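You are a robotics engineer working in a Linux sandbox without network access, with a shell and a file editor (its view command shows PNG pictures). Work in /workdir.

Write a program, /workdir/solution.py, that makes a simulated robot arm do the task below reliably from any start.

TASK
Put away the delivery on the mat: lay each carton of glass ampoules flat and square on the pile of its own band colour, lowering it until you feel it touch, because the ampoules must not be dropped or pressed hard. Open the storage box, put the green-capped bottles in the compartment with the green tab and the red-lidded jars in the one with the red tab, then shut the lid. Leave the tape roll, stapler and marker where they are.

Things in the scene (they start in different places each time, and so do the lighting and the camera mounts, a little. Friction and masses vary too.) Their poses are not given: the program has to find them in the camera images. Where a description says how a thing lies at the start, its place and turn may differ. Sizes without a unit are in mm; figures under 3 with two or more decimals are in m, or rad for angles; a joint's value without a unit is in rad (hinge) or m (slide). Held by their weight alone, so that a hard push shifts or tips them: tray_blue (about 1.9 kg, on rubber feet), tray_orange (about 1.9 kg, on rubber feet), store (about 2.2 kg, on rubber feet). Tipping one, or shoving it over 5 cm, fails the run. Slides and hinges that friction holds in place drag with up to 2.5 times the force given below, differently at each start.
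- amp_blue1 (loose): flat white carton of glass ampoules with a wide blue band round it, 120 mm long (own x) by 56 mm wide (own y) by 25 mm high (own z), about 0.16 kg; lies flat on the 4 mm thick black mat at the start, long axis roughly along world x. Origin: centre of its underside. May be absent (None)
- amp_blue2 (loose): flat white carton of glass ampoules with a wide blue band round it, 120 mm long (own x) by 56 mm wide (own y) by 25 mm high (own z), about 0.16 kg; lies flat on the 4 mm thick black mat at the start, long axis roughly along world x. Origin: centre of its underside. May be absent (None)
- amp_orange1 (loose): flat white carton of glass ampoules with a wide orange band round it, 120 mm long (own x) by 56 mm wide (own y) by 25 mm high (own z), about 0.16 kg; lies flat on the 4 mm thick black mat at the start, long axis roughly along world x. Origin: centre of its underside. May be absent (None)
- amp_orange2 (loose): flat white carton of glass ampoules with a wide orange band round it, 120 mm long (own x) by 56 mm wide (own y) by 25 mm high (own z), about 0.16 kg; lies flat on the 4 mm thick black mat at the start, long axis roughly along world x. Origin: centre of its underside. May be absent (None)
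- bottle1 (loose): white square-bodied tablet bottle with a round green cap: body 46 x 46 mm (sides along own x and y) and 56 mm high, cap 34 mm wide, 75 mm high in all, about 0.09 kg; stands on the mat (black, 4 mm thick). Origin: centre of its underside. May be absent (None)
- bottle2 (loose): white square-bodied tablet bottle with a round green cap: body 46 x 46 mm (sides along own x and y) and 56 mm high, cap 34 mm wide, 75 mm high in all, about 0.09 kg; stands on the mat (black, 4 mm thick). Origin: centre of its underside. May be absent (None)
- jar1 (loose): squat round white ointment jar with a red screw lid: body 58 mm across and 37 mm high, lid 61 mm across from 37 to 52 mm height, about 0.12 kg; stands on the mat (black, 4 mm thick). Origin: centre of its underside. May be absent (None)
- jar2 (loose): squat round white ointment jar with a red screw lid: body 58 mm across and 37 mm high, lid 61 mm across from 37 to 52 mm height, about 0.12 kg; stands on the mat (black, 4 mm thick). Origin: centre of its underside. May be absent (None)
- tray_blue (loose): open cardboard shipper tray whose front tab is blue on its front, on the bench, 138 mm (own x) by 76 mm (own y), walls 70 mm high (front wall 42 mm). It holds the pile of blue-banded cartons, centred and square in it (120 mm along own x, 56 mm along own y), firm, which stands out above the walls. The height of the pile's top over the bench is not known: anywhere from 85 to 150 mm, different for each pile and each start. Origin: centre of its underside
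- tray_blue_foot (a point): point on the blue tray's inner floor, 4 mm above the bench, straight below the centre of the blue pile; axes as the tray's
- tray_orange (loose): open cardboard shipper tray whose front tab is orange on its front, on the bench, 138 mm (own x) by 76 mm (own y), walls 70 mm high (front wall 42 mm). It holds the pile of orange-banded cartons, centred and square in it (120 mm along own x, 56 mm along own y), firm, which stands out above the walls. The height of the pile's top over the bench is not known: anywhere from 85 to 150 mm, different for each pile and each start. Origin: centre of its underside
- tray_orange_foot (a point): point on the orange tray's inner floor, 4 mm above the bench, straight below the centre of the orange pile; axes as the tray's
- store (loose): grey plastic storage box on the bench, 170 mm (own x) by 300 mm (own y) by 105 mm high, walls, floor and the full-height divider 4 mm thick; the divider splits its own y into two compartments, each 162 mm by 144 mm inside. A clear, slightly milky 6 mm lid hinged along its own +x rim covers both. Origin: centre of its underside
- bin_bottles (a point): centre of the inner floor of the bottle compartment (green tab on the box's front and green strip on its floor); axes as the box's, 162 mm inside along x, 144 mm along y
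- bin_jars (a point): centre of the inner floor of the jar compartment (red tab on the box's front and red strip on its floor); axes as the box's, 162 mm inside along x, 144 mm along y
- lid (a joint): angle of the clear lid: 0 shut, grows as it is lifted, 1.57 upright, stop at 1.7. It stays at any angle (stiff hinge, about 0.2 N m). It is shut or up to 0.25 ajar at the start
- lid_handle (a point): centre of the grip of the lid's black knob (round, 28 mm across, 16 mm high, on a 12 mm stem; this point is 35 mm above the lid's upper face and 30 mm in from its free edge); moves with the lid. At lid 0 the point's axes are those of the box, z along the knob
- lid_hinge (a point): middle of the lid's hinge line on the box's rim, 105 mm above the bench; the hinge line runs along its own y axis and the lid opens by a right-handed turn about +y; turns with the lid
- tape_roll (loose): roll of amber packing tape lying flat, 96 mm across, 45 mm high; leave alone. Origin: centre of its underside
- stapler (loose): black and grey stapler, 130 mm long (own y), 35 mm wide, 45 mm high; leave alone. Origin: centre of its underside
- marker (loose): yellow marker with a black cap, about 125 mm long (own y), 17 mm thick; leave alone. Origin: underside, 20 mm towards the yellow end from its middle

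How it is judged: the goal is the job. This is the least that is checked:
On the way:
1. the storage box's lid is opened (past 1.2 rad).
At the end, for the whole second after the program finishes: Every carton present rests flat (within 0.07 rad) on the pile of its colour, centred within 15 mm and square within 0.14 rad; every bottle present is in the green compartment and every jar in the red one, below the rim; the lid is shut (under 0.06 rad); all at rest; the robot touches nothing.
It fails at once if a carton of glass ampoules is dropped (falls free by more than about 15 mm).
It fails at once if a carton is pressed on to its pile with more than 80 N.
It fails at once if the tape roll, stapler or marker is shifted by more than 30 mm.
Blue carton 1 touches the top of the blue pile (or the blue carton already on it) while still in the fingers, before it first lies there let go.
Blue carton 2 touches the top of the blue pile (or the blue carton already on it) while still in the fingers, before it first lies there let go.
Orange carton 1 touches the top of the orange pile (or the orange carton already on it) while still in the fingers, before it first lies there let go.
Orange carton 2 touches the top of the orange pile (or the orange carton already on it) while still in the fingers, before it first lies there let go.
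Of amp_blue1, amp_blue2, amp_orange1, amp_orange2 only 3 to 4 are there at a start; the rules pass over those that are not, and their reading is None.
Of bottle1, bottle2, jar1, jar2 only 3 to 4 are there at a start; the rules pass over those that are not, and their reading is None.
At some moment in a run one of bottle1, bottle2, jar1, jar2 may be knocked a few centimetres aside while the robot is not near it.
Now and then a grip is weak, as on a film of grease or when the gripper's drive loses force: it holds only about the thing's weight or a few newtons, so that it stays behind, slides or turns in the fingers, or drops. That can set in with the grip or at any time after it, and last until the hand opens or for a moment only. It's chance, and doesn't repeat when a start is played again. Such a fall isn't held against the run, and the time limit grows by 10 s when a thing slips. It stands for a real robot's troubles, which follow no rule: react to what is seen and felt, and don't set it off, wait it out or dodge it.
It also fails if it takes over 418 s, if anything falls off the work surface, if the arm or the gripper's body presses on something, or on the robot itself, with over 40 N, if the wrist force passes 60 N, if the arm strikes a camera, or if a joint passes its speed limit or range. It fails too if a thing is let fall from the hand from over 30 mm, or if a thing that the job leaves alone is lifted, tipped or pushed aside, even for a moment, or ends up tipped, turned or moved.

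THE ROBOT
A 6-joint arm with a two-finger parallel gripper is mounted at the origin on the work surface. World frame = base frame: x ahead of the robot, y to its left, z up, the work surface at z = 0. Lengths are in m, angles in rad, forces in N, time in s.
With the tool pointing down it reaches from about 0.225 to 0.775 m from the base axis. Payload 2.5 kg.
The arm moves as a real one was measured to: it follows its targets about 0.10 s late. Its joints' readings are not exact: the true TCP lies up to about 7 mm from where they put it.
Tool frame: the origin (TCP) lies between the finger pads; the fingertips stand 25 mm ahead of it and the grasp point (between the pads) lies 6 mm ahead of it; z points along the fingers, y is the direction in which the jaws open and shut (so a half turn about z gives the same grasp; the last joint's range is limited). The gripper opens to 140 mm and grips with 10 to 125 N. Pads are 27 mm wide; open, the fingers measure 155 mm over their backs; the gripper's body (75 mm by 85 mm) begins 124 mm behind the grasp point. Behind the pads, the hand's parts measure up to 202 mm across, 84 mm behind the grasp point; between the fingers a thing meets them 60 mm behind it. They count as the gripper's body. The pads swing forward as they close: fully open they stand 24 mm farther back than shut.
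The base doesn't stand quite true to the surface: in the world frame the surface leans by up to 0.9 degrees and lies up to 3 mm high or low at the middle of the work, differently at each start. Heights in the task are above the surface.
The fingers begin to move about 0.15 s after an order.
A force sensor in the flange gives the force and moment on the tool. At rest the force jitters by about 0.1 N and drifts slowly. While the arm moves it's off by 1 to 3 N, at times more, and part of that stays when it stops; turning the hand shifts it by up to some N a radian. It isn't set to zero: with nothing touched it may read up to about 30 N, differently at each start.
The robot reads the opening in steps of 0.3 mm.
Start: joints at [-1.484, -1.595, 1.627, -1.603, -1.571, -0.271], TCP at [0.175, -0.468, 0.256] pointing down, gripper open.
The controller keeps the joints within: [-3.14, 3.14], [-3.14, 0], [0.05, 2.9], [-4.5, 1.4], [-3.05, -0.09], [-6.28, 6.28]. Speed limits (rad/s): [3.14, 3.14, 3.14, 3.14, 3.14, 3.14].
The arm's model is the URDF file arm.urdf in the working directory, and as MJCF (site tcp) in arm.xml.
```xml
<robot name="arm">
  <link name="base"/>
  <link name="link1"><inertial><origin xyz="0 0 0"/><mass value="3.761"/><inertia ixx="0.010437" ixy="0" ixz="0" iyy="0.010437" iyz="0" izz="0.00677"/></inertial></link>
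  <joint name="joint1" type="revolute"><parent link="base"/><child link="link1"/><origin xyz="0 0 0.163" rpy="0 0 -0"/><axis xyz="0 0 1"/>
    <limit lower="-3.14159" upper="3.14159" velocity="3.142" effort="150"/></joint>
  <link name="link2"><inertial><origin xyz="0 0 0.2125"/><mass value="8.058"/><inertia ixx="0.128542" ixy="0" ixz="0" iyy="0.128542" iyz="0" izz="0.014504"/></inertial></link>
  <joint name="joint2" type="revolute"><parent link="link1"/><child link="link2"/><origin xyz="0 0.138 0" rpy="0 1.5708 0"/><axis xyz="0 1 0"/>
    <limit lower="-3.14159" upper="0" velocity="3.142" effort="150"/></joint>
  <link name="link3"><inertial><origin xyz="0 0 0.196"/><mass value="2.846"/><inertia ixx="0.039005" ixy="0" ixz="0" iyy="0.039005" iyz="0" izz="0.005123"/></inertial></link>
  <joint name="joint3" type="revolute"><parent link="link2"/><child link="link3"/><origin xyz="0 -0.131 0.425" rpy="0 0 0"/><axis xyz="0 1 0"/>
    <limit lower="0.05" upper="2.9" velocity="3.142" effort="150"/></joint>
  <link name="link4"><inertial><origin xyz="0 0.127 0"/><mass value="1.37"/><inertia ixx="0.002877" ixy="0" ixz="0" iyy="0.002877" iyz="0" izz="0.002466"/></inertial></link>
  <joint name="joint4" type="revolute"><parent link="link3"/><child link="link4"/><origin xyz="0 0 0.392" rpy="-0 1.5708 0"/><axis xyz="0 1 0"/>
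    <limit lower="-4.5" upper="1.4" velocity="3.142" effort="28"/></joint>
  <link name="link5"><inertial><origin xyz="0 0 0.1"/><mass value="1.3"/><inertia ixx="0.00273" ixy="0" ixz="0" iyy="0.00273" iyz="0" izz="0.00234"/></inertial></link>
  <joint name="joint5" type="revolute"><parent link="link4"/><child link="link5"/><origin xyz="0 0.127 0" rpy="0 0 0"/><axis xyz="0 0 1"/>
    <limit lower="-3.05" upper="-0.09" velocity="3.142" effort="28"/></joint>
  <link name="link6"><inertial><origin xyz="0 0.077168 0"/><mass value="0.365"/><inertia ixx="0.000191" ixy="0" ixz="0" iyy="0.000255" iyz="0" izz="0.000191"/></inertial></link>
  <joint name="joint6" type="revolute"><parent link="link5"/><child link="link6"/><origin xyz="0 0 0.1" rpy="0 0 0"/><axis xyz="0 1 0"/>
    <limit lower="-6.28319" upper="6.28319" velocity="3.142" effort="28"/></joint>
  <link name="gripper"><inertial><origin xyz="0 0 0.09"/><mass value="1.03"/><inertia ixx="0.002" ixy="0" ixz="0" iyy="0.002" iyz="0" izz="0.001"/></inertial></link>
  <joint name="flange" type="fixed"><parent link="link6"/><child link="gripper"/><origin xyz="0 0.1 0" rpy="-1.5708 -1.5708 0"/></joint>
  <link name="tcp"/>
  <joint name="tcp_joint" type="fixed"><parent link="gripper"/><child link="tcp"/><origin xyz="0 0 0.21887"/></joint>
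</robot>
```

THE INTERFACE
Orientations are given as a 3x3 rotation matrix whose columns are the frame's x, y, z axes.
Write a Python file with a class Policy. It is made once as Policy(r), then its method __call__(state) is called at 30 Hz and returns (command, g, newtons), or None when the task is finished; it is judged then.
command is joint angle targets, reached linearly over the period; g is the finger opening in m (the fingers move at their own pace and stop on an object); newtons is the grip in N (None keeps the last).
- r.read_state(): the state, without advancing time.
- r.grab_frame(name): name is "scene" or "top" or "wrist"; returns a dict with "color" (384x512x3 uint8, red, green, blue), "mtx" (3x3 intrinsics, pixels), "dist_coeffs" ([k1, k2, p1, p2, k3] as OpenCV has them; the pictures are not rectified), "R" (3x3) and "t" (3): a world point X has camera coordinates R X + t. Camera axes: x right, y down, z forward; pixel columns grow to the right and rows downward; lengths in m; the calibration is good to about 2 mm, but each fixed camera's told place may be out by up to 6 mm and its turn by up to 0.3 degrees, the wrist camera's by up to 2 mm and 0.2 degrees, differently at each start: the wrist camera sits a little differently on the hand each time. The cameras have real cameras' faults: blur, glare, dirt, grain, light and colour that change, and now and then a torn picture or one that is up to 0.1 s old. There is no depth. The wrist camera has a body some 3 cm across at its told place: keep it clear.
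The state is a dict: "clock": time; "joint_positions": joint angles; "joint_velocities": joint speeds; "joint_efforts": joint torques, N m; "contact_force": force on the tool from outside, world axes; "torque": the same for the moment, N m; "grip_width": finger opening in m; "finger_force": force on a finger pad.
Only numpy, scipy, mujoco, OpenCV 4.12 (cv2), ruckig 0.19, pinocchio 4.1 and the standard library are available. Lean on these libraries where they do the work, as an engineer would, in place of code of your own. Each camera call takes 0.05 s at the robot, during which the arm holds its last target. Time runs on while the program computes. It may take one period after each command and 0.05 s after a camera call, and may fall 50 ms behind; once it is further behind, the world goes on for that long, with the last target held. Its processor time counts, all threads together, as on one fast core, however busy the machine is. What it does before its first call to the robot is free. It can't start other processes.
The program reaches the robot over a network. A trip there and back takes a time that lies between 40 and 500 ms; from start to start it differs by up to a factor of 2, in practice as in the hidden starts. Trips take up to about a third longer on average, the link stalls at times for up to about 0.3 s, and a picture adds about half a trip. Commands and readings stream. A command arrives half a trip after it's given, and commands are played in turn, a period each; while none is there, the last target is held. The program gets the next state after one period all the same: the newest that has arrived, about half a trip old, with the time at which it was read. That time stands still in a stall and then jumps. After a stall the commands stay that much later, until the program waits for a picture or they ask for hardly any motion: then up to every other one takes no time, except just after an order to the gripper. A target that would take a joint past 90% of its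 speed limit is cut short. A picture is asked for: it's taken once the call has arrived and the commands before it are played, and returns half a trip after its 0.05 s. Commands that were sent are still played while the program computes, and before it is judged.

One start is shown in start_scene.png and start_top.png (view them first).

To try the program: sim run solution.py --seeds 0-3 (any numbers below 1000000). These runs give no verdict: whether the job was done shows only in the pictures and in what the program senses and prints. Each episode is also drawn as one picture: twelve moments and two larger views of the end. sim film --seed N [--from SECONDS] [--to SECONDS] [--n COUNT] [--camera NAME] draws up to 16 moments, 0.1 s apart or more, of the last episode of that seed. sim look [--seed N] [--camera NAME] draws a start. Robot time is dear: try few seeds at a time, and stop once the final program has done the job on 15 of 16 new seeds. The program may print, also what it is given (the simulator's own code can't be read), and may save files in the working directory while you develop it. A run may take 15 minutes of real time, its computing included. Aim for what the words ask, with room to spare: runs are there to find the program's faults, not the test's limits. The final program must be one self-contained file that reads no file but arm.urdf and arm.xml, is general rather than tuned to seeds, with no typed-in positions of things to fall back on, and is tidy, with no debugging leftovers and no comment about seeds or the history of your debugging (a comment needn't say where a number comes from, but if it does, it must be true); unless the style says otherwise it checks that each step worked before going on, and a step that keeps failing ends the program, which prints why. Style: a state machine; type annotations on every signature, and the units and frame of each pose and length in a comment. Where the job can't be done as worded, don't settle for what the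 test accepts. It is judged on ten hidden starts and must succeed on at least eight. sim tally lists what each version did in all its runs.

```bash
cd /workdir; ls -la; cat arm.xml; sim --help; nproc; python -V
```

View /workdir/start_scene.png

View /workdir/start_top.png

```text
total 636
drwxr-xr-x  3 agent agent   4096 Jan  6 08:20 .
drwxr-xr-x 23 root  root    4096 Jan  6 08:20 ..
-rw-r--r--  1 agent agent   2854 Jan  1  1970 arm.urdf
-rw-r--r--  1 agent agent   1910 Jan  1  1970 arm.xml
drwxr-xr-x  2 agent agent   4096 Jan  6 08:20 pics
-rw-r--r--  1 agent agent 433801 Jan  1  1970 start_scene.png
-rw-r--r--  1 agent agent 194008 Jan  1  1970 start_top.png
<mujoco model="arm">
  <compiler angle="radian" eulerseq="XYZ"/>
  <worldbody>
    <body name="link1" pos="0 0 0.163" euler="0 0 -0">
      <joint name="joint1" axis="0 0 1" range="-3.14159 3.14159" armature="2.92"/>
      <inertial pos="0 0 0" mass="3.761" fullinertia="0.010437 0.010437 0.00677 0 0 0"/>
      <body name="link2" pos="0 0.138 0" euler="0 1.5708 0">
        <joint name="joint2" axis="0 1 0" range="-3.14159 0" armature="2.93"/>
        <inertial pos="0 0 0.2125" mass="8.058" fullinertia="0.128542 0.128542 0.014504 0 0 0"/>
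        <body name="link3" pos="0 -0.131 0.425" euler="0 0 0">
          <joint name="joint3" axis="0 1 0" range="0.05 2.9" armature="2.59"/>
          <inertial pos="0 0 0.196" mass="2.846" fullinertia="0.039005 0.039005 0.005123 0 0 0"/>
          <body name="link4" pos="0 0 0.392" euler="-0 1.5708 0">
            <joint name="joint4" axis="0 1 0" range="-4.5 1.4" armature="0.304"/>
            <inertial pos="0 0.127 0" mass="1.37" fullinertia="0.002877 0.002877 0.002466 0 0 0"/>
            <body name="link5" pos="0 0.127 0" euler="0 0 0">
              <joint name="joint5" axis="0 0 1" range="-3.05 -0.09" armature="0.299"/>
              <inertial pos="0 0 0.1" mass="1.3" fullinertia="0.00273 0.00273 0.00234 0 0 0"/>
              <body name="link6" pos="0 0 0.1" euler="0 0 0">
                <joint name="joint6" axis="0 1 0" range="-6.28319 6.28319" armature="0.292"/>
                <inertial pos="0 0.077168 0" mass="0.365" fullinertia="0.000191 0.000255 0.000191 0 0 0"/>
                <body name="gripper" pos="0 0.1 0" euler="-1.5708 -1.5708 0">
                  <inertial pos="0 0 0.090" mass="1.03" diaginertia="0.002 0.002 0.001"/>
                  <site name="tcp" pos="0 0 0.21887"/>
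                </body>
              </body>
            </body>
          </body>
        </body>
      </body>
    </body>
  </worldbody>
</mujoco>usage: sim [-h] {run,look,film,tally} ...

positional arguments:
  {run,look,film,tally}

options:
  -h, --help            show this help message and exit
4
Python 3.13.15
```

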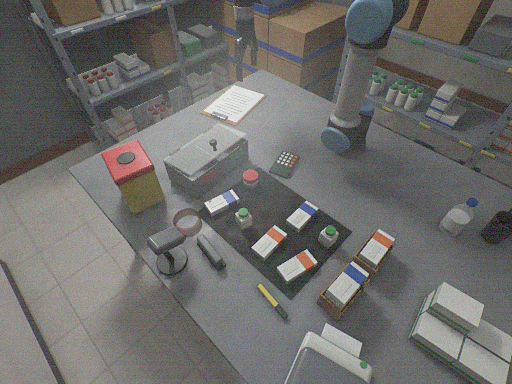

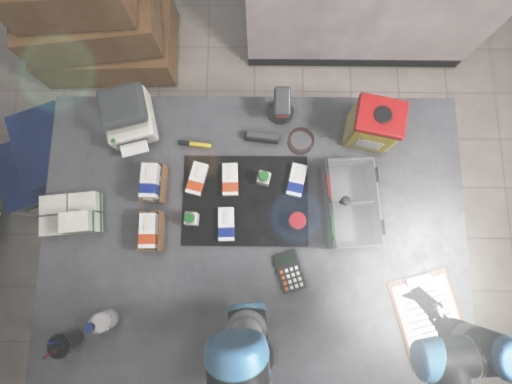

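```bash
cd /workdir; for c in run look film tally; do sim $c --help; done; ls pics; sim look --seed 1 --camera top; sim look --seed 1 --camera wrist; ls pics
```

```text
usage: sim run [-h] [--seeds SEEDS] [--film] program

positional arguments:
  program

options:
  -h, --help     show this help message and exit
  --seeds SEEDS
  --film
usage: sim look [-h] [--seed SEED] [--camera CAMERA]

options:
  -h, --help       show this help message and exit
  --seed SEED
  --camera CAMERA
usage: sim film [-h] [--seed SEED] [--from START] [--to STOP] [--n N]
                [--camera CAMERA]

options:
  -h, --help       show this help message and exit
  --seed SEED
  --from START
  --to STOP
  --n N
  --camera CAMERA
usage: sim tally [-h] [program]

positional arguments:
  program

options:
  -h, --help  show this help message and exit
picture: /workdir/pics/look_1.png
picture: /workdir/pics/look_2.png
look_1.png
look_2.png
```

View /workdir/pics/look_1.png

View /workdir/pics/look_2.png

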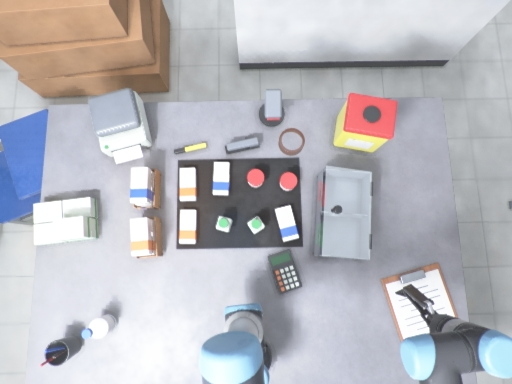

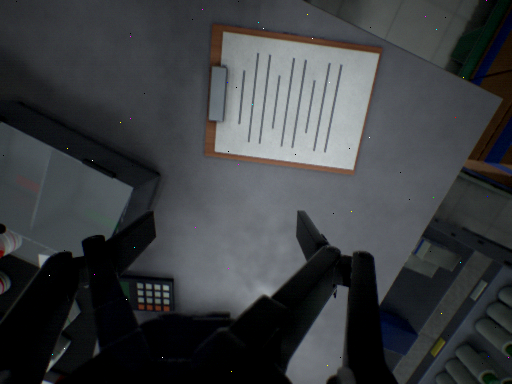

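```bash
cd /workdir; for s in 2 3 4 5 6 7 8 9 10; do sim look --seed $s --camera top; done; python -c "
import cv2,numpy as np
im=[cv2.imread(f'pics/look_{i}.png') for i in range(3,12)]
cv2.imwrite('m.png',np.vstack([np.hstack(im[i:i+3]) for i in (0,3,6)]))"
mkdir -p dev data; cat > dev/p0.py <<'E'
import numpy as np, pickle,time
class Policy:
    def __init__(s,r):
        s.r=r; s.n=0
        st=r.read_state(); print(st)
        fr={}
        for n in ('scene','top','wrist'):
            f=r.grab_frame(n); fr[n]=f
            print(n,{k:v for k,v in f.items() if k!='color'}, -f['R'].T@f['t'])
            print(r.read_state()['clock'])
        pickle.dump((st,fr),open('data/p0.pkl','wb'))
    def __call__(s,st):
        s.n+=1
        print(st['clock'])
        if s.n>10: return None
        return st['joint_positions'],0.14,None
E
sim run dev/p0.py --seeds 0
```

View /workdir/m.png

```text
picture: /workdir/pics/look_3.png
picture: /workdir/pics/look_4.png
picture: /workdir/pics/look_5.png
picture: /workdir/pics/look_6.png
picture: /workdir/pics/look_7.png
picture: /workdir/pics/look_8.png
picture: /workdir/pics/look_9.png
picture: /workdir/pics/look_10.png
picture: /workdir/pics/look_11.png
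seed 0: ran (3.3 s)
  peaks (forces smoothed over 0.04 s; joint_speed as a share of its limit): {'wrist_N': 0.03, 'joint_speed': 0.0}
  printed:
    {'clock': 0.0, 'joint_positions': array([-1.484304, -1.5945  ,  1.627212, -1.6035  , -1.5708  , -0.27132 ]), 'joint_velocities': array([ 0.0011289 , -0.00044214, -0.00143797, -0.00114118, -0.00106807,
            0.00015695]), 'joint_efforts': array([-1.34870561e-01, -2.23841742e+01, -2.37027555e+01, -2.63638428e+00,
           -3.13101379e-03,  2.46489495e-03]), 'contact_force': array([  4.94524426,   9.01339427, -15.06609033]), 'torque': array([ 0.28774063, -0.02537507,  0.07980898]), 'finger_force': 0.0, 'grip_width': 0.140085}
    scene {'mtx': array([[292.944,   0.   , 257.092],
           [  0.   , 292.984, 187.996],
           [  0.   ,   0.   ,   1.   ]]), 'dist_coeffs': array([-0.03299,  0.0374 ,  0.00034, -0.00014, -0.01302]), 'R': array([[-0.69933367,  0.71465666,  0.01408114],
           [ 0.56106546,  0.56102805, -0.60864857],
           [-0.44287467, -0.417748  , -0.79331497]]), 't': array([ 0.39874436, -0.22115606,  1.30493191])} [0.98085967 0.38424213 0.89500092]
    0.35
    top {'mtx': array([[347.368,   0.   , 255.436],
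           [  0.   , 346.912, 190.284],
           [  0.   ,   0.   ,   1.   ]]), 'dist_coeffs': array([-0.05131,  0.06301, -0.00028,  0.00131, -0.0217 ]), 'R': array([[-0.00731155, -0.9999521 , -0.00650695],
           [-0.98678276,  0.00826837, -0.16183766],
           [ 0.16188371,  0.00523766, -0.98679594]]), 't': array([-0.03450517,  0.57711065,  1.17743092])} [ 0.37862366 -0.04544226  1.25505776]
    0.8167
    wrist {'mtx': array([[215.232,   0.   , 250.636],
           [  0.   , 230.656, 189.58 ],
           [  0.   ,   0.   ,   1.   ]]), 'dist_coeffs': array([0., 0., 0., 0., 0.]), 'R': array([[-9.36615375e-01, -3.50358591e-01,  7.04645790e-04],
           [-3.39756970e-01,  9.08761362e-01,  2.42317950e-01],
           [-8.55385305e-02,  2.26719309e-01, -9.70196637e-01]]), 't': array([-0.0240983 ,  0.45340497,  0.58236931])} [ 0.18129167 -0.55251433  0.45516156]
    1.3583
    1.3583
    1.375
    1.3917
    1.425
    1.4583
    1.4917
    1.5417
    1.5917
    1.625
    1.6583
    1.6917
seed 0 drawn, picture: /workdir/pics/film_1_0.png
1 run
```

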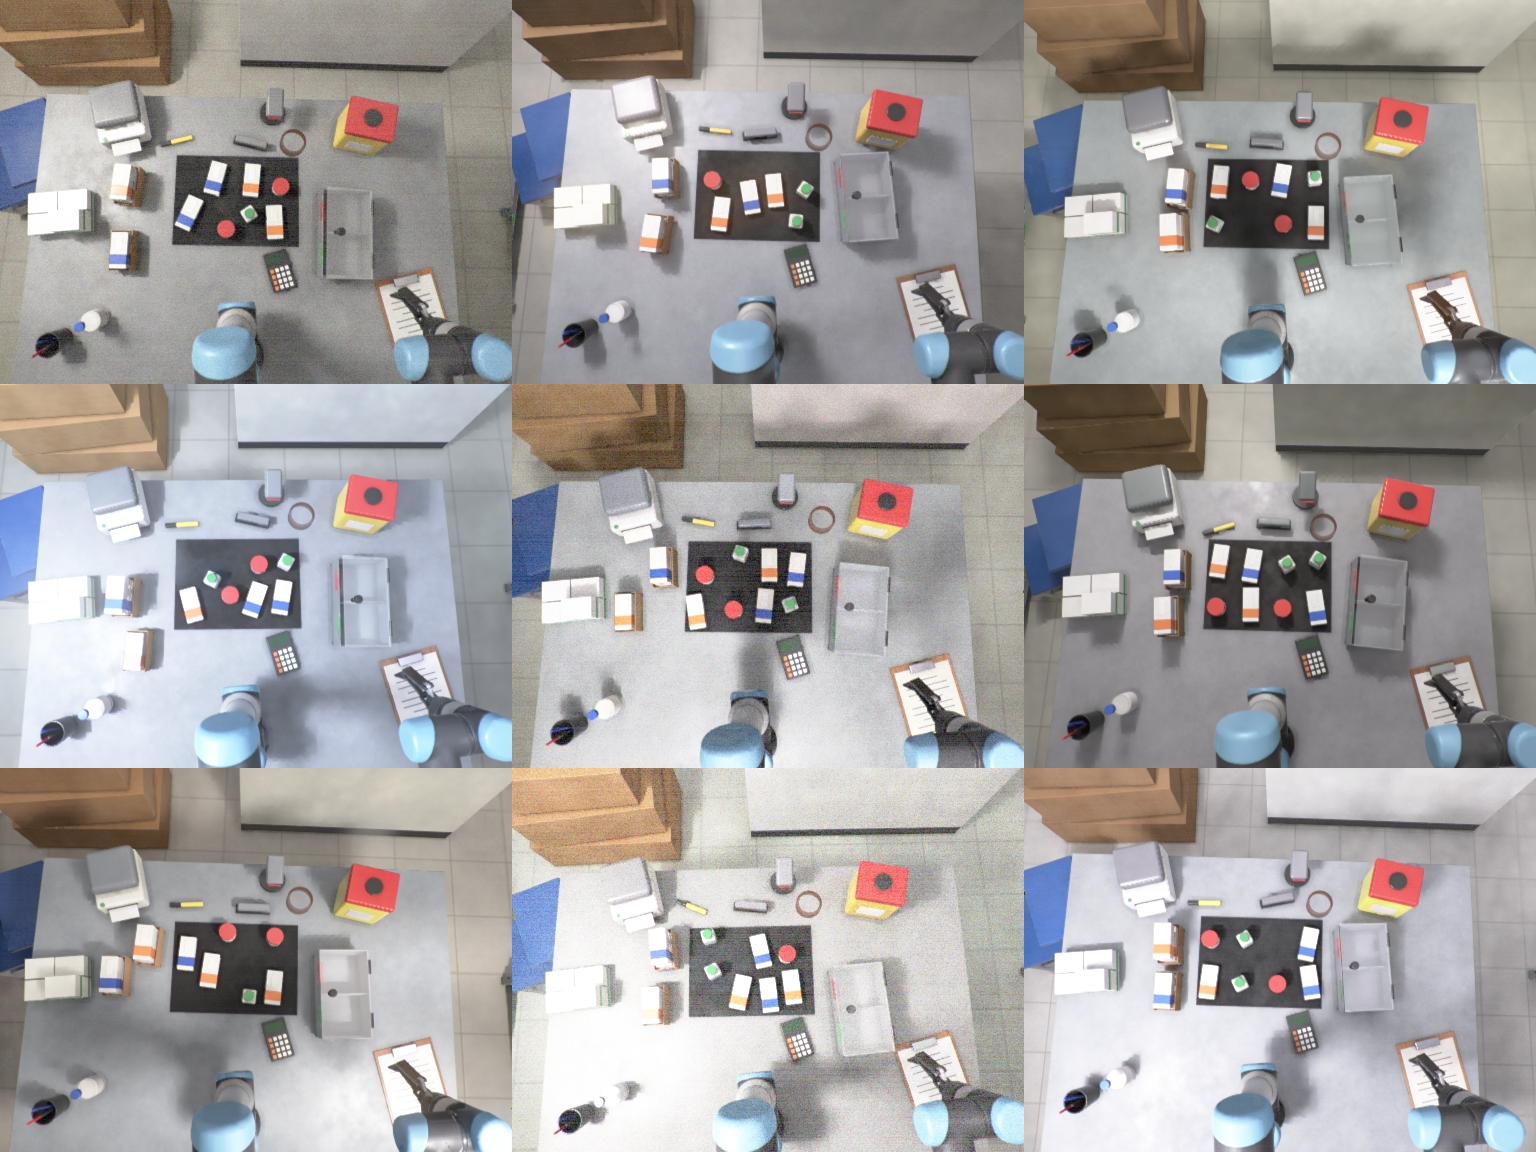

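```bash
cd /workdir; cat > dev/p1.py <<'E'
import numpy as np, pickle,time, mujoco, os
from scipy.spatial.transform import Rotation as Rot
M=mujoco.MjModel.from_xml_path('arm.xml'); D=mujoco.MjData(M)
def fk(q):
    D.qpos[:]=q; mujoco.mj_kinematics(M,D); return D.site_xpos[0].copy(), D.site_xmat[0].reshape(3,3).copy()
def ik(p,R,q):
    q=q.copy(); J=np.zeros((6,6))
    for i in range(30):
        a,B=fk(q); e=np.r_[p-a,Rot.from_matrix(R@B.T).as_rotvec()]
        if abs(e).max()<1e-6: break
        mujoco.mj_comPos(M,D); mujoco.mj_jacSite(M,D,J[:3],J[3:],0); q+=np.linalg.solve(J,e)
    return q
def down(y): return Rot.from_euler('z',y).as_matrix()@np.diag([1,-1,-1.])
class Policy:
    def __init__(s,r):
        s.r=r; s.st=r.read_state(); s.q=s.st['joint_positions'].copy(); s.g=s.run(); s.fr=[]; s.log=[]
        s.p,R=fk(s.q); s.yaw=np.arctan2(R[1,0],R[0,0]); print(s.p,R,s.yaw); s.w=.14
    def move(s,p,yaw):
        p=np.array(p); T=max(1,np.linalg.norm(p-s.p)/.2,abs(yaw-s.yaw)/.9); n=int(T*30)
        for i in range(1,n+1):
            u=i/n; u=u**3*(10-15*u+6*u*u)
            s.q=ik(s.p+(p-s.p)*u,down(s.yaw+(yaw-s.yaw)*u),s.q); yield
        s.p,s.yaw=p,yaw
        for i in range(12): yield
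    def snap(s,n,tag):
        f=s.r.grab_frame(n); f['q']=s.q.copy(); f['tag']=tag; f['name']=n; f['st']=s.r.read_state(); s.fr.append(f)
    def run(s):
        s.snap('top','t'); s.snap('scene','s')
        f=s.r.grab_frame('wrist'); p,R=fk(s.q); print('cam in tool',R.T@(-f['R'].T@f['t']-p),R.T@f['R'].T)
        c=R.T@(-f['R'].T@f['t']-p)
        o=0 if c[0]>0 else np.pi   # yaw that puts the camera at +x
        o=o+2*np.pi*np.round((s.yaw+np.pi/2-o)/2/np.pi)
        print(o)
        yield from s.move([.25,-.45,.28],s.yaw)
        for tag,p,y in [('box',(.47,-.42,.24),np.pi/2),('box',(.47,-.32,.2),np.pi/2),('box',(.40,-.38,.2),0),('mat',(.45,0,.26),0),('mat',(.45,-.1,.14),0),('mat',(.45,.1,.14),0),('pile',(.35,.36,.24),0),('pile',(.53,.36,.24),0)]:
            yield from s.move(p,o+y); s.snap('wrist',tag); print(s.q.round(2))
        import zlib
        pickle.dump((s.fr,s.log),open('data/s%d.pkl'%len([x for x in os.listdir('data') if x[0]=='s']),'wb'))
    def __call__(s,st):
        s.st=st; s.log.append((st,s.q.copy()))
        try: next(s.g)
        except StopIteration: return None
        return s.q,s.w,None
E
sim run dev/p1.py --seeds 0; cat > dev/mont.py <<'E'
import pickle,sys,cv2,numpy as np
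def mont(ims,c=3):
    ims=list(ims)
    while len(ims)%c: ims.append(ims[0]*0)
    return np.vstack([np.hstack(ims[i:i+c]) for i in range(0,len(ims),c)])
if __name__=='__main__':
    fr,_=pickle.load(open(sys.argv[1],'rb'))
    cv2.imwrite('m.png',mont([f['color'][...,::-1] for f in fr[1:]]))
E
python dev/mont.py data/s0.pkl
```

View /workdir/m.png

```text
seed 0: ran (23.69 s)
  peaks (forces smoothed over 0.04 s; joint_speed as a share of its limit): {'wrist_N': 2.0, 'joint_speed': 0.47}
  printed:
    [ 0.17510978 -0.46833783  0.25618682] [[ 3.50229396e-01 -9.36663958e-01 -8.45395542e-06]
     [-9.36663958e-01 -3.50229396e-01  1.40108441e-05]
     [-1.60842764e-05  3.01150586e-06 -1.00000000e+00]] -1.2129803267607893
    cam in tool [ 0.08100697  0.02369132 -0.19897597] [[ 1.38016279e-04 -9.70200790e-01 -2.42302309e-01]
     [ 9.99999744e-01 -3.61046767e-05  7.14169959e-04]
     [-7.01636504e-04 -2.42302345e-01  9.70200537e-01]]
    0.0
    [-0.94 -1.27  1.3  -1.6  -1.57 -2.51]
    [-0.84 -1.42  1.58 -1.73 -1.57 -2.41]
    [-1.01 -1.46  1.63 -1.74 -1.57 -1.01]
    [-0.3  -1.72  1.73 -1.58 -1.57 -0.3 ]
    [-0.51 -1.64  1.97 -1.9  -1.57 -0.51]
    [-0.08 -1.64  1.97 -1.9  -1.57 -0.08]
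    [ 0.53 -1.59  1.66 -1.65 -1.57  0.53]
    [ 0.39 -1.25  1.27 -1.59 -1.57  0.39]
seed 0 drawn, picture: /workdir/pics/film_2_0.png
1 run
```

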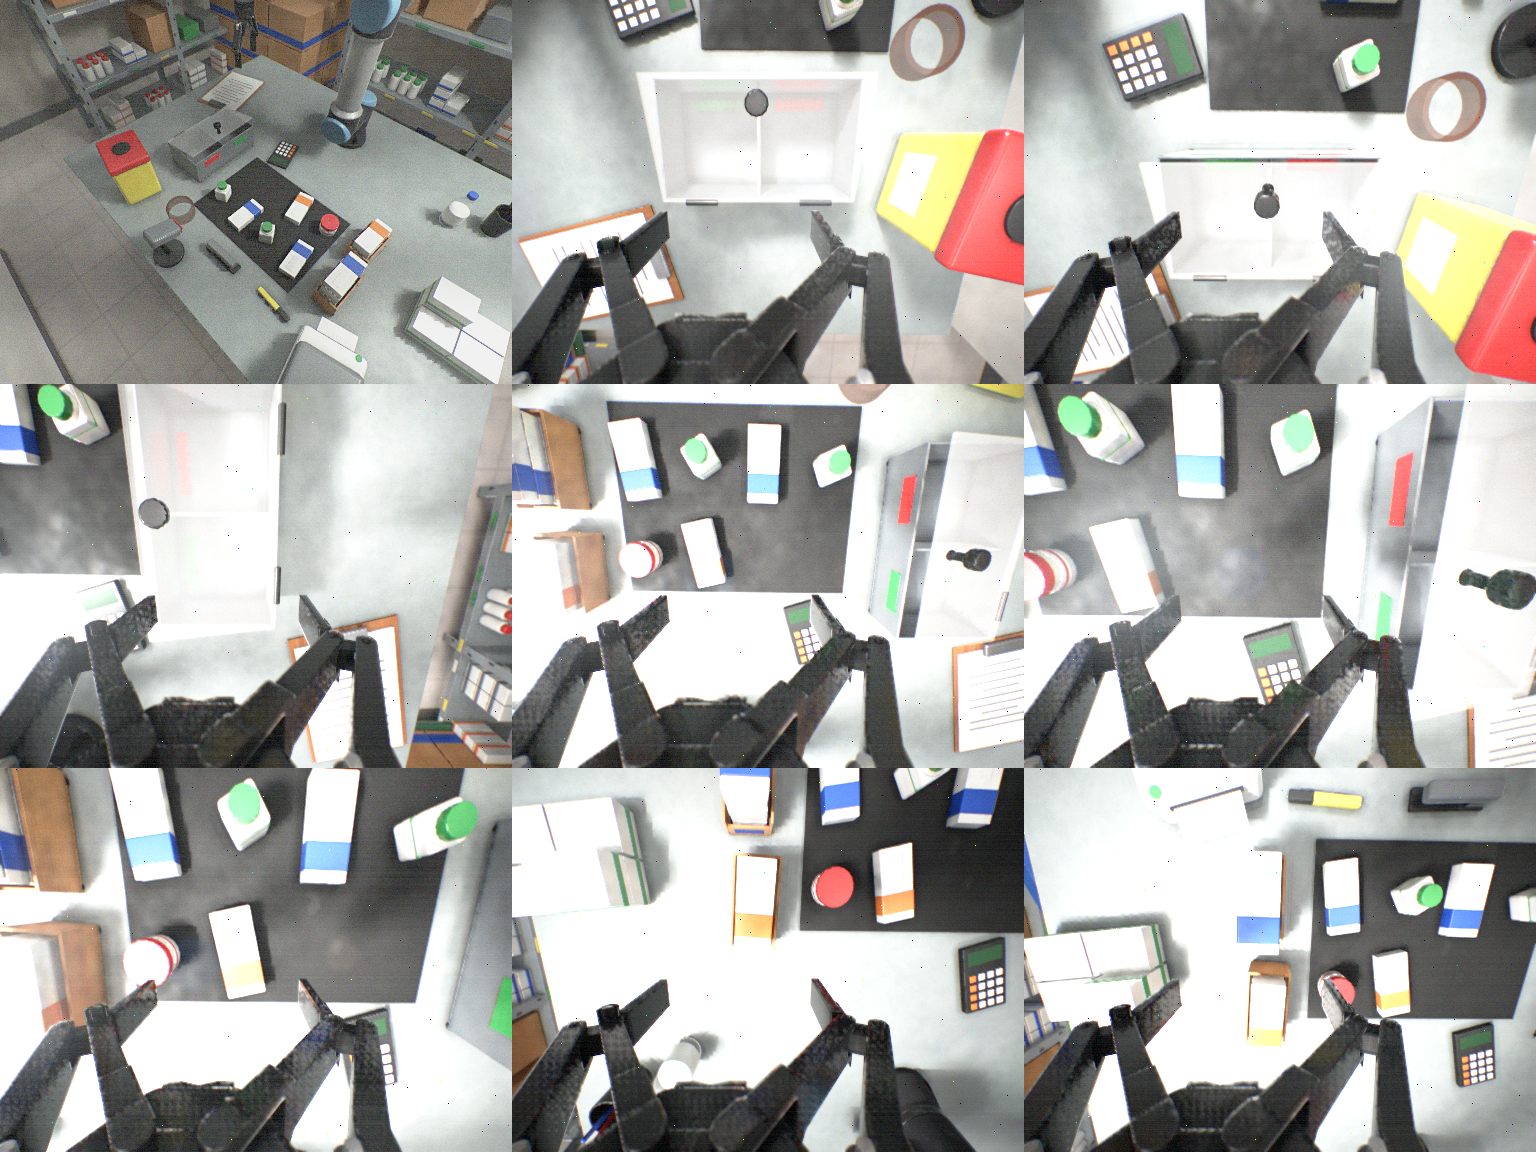

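```bash
cd /workdir; sim run dev/p1.py --seeds 5 | head -3;  sim run dev/p1.py --seeds 9 | head -3; sim run dev/p1.py --seeds 7 | head -3; for i in 1 2 3; do python dev/mont.py data/s$i.pkl; cp m.png m$i.png; done
python -c "
import pickle,cv2,sys,numpy as np
sys.path.append('dev');from mont import mont
ims=[]
for i in range(4):
  fr,_=pickle.load(open(f'data/s{i}.pkl','rb'))
  ims.append(cv2.resize(fr[0]['color'][120:300,90:410,::-1],None,fx=3,fy=3,interpolation=cv2.INTER_CUBIC))
cv2.imwrite('m.png',mont(ims,2))"
```

View /workdir/m.png

View /workdir/m1.png

View /workdir/m2.png

View /workdir/m3.png

```text
seed 5: ran (22.57 s)
  peaks (forces smoothed over 0.04 s; joint_speed as a share of its limit): {'wrist_N': 1.51, 'joint_speed': 0.47}
  printed:
seed 9: ran (22.69 s)
  peaks (forces smoothed over 0.04 s; joint_speed as a share of its limit): {'wrist_N': 2.99, 'joint_speed': 0.47}
  printed:
seed 7: ran (23.27 s)
  peaks (forces smoothed over 0.04 s; joint_speed as a share of its limit): {'wrist_N': 2.24, 'joint_speed': 0.47}
  printed:
```

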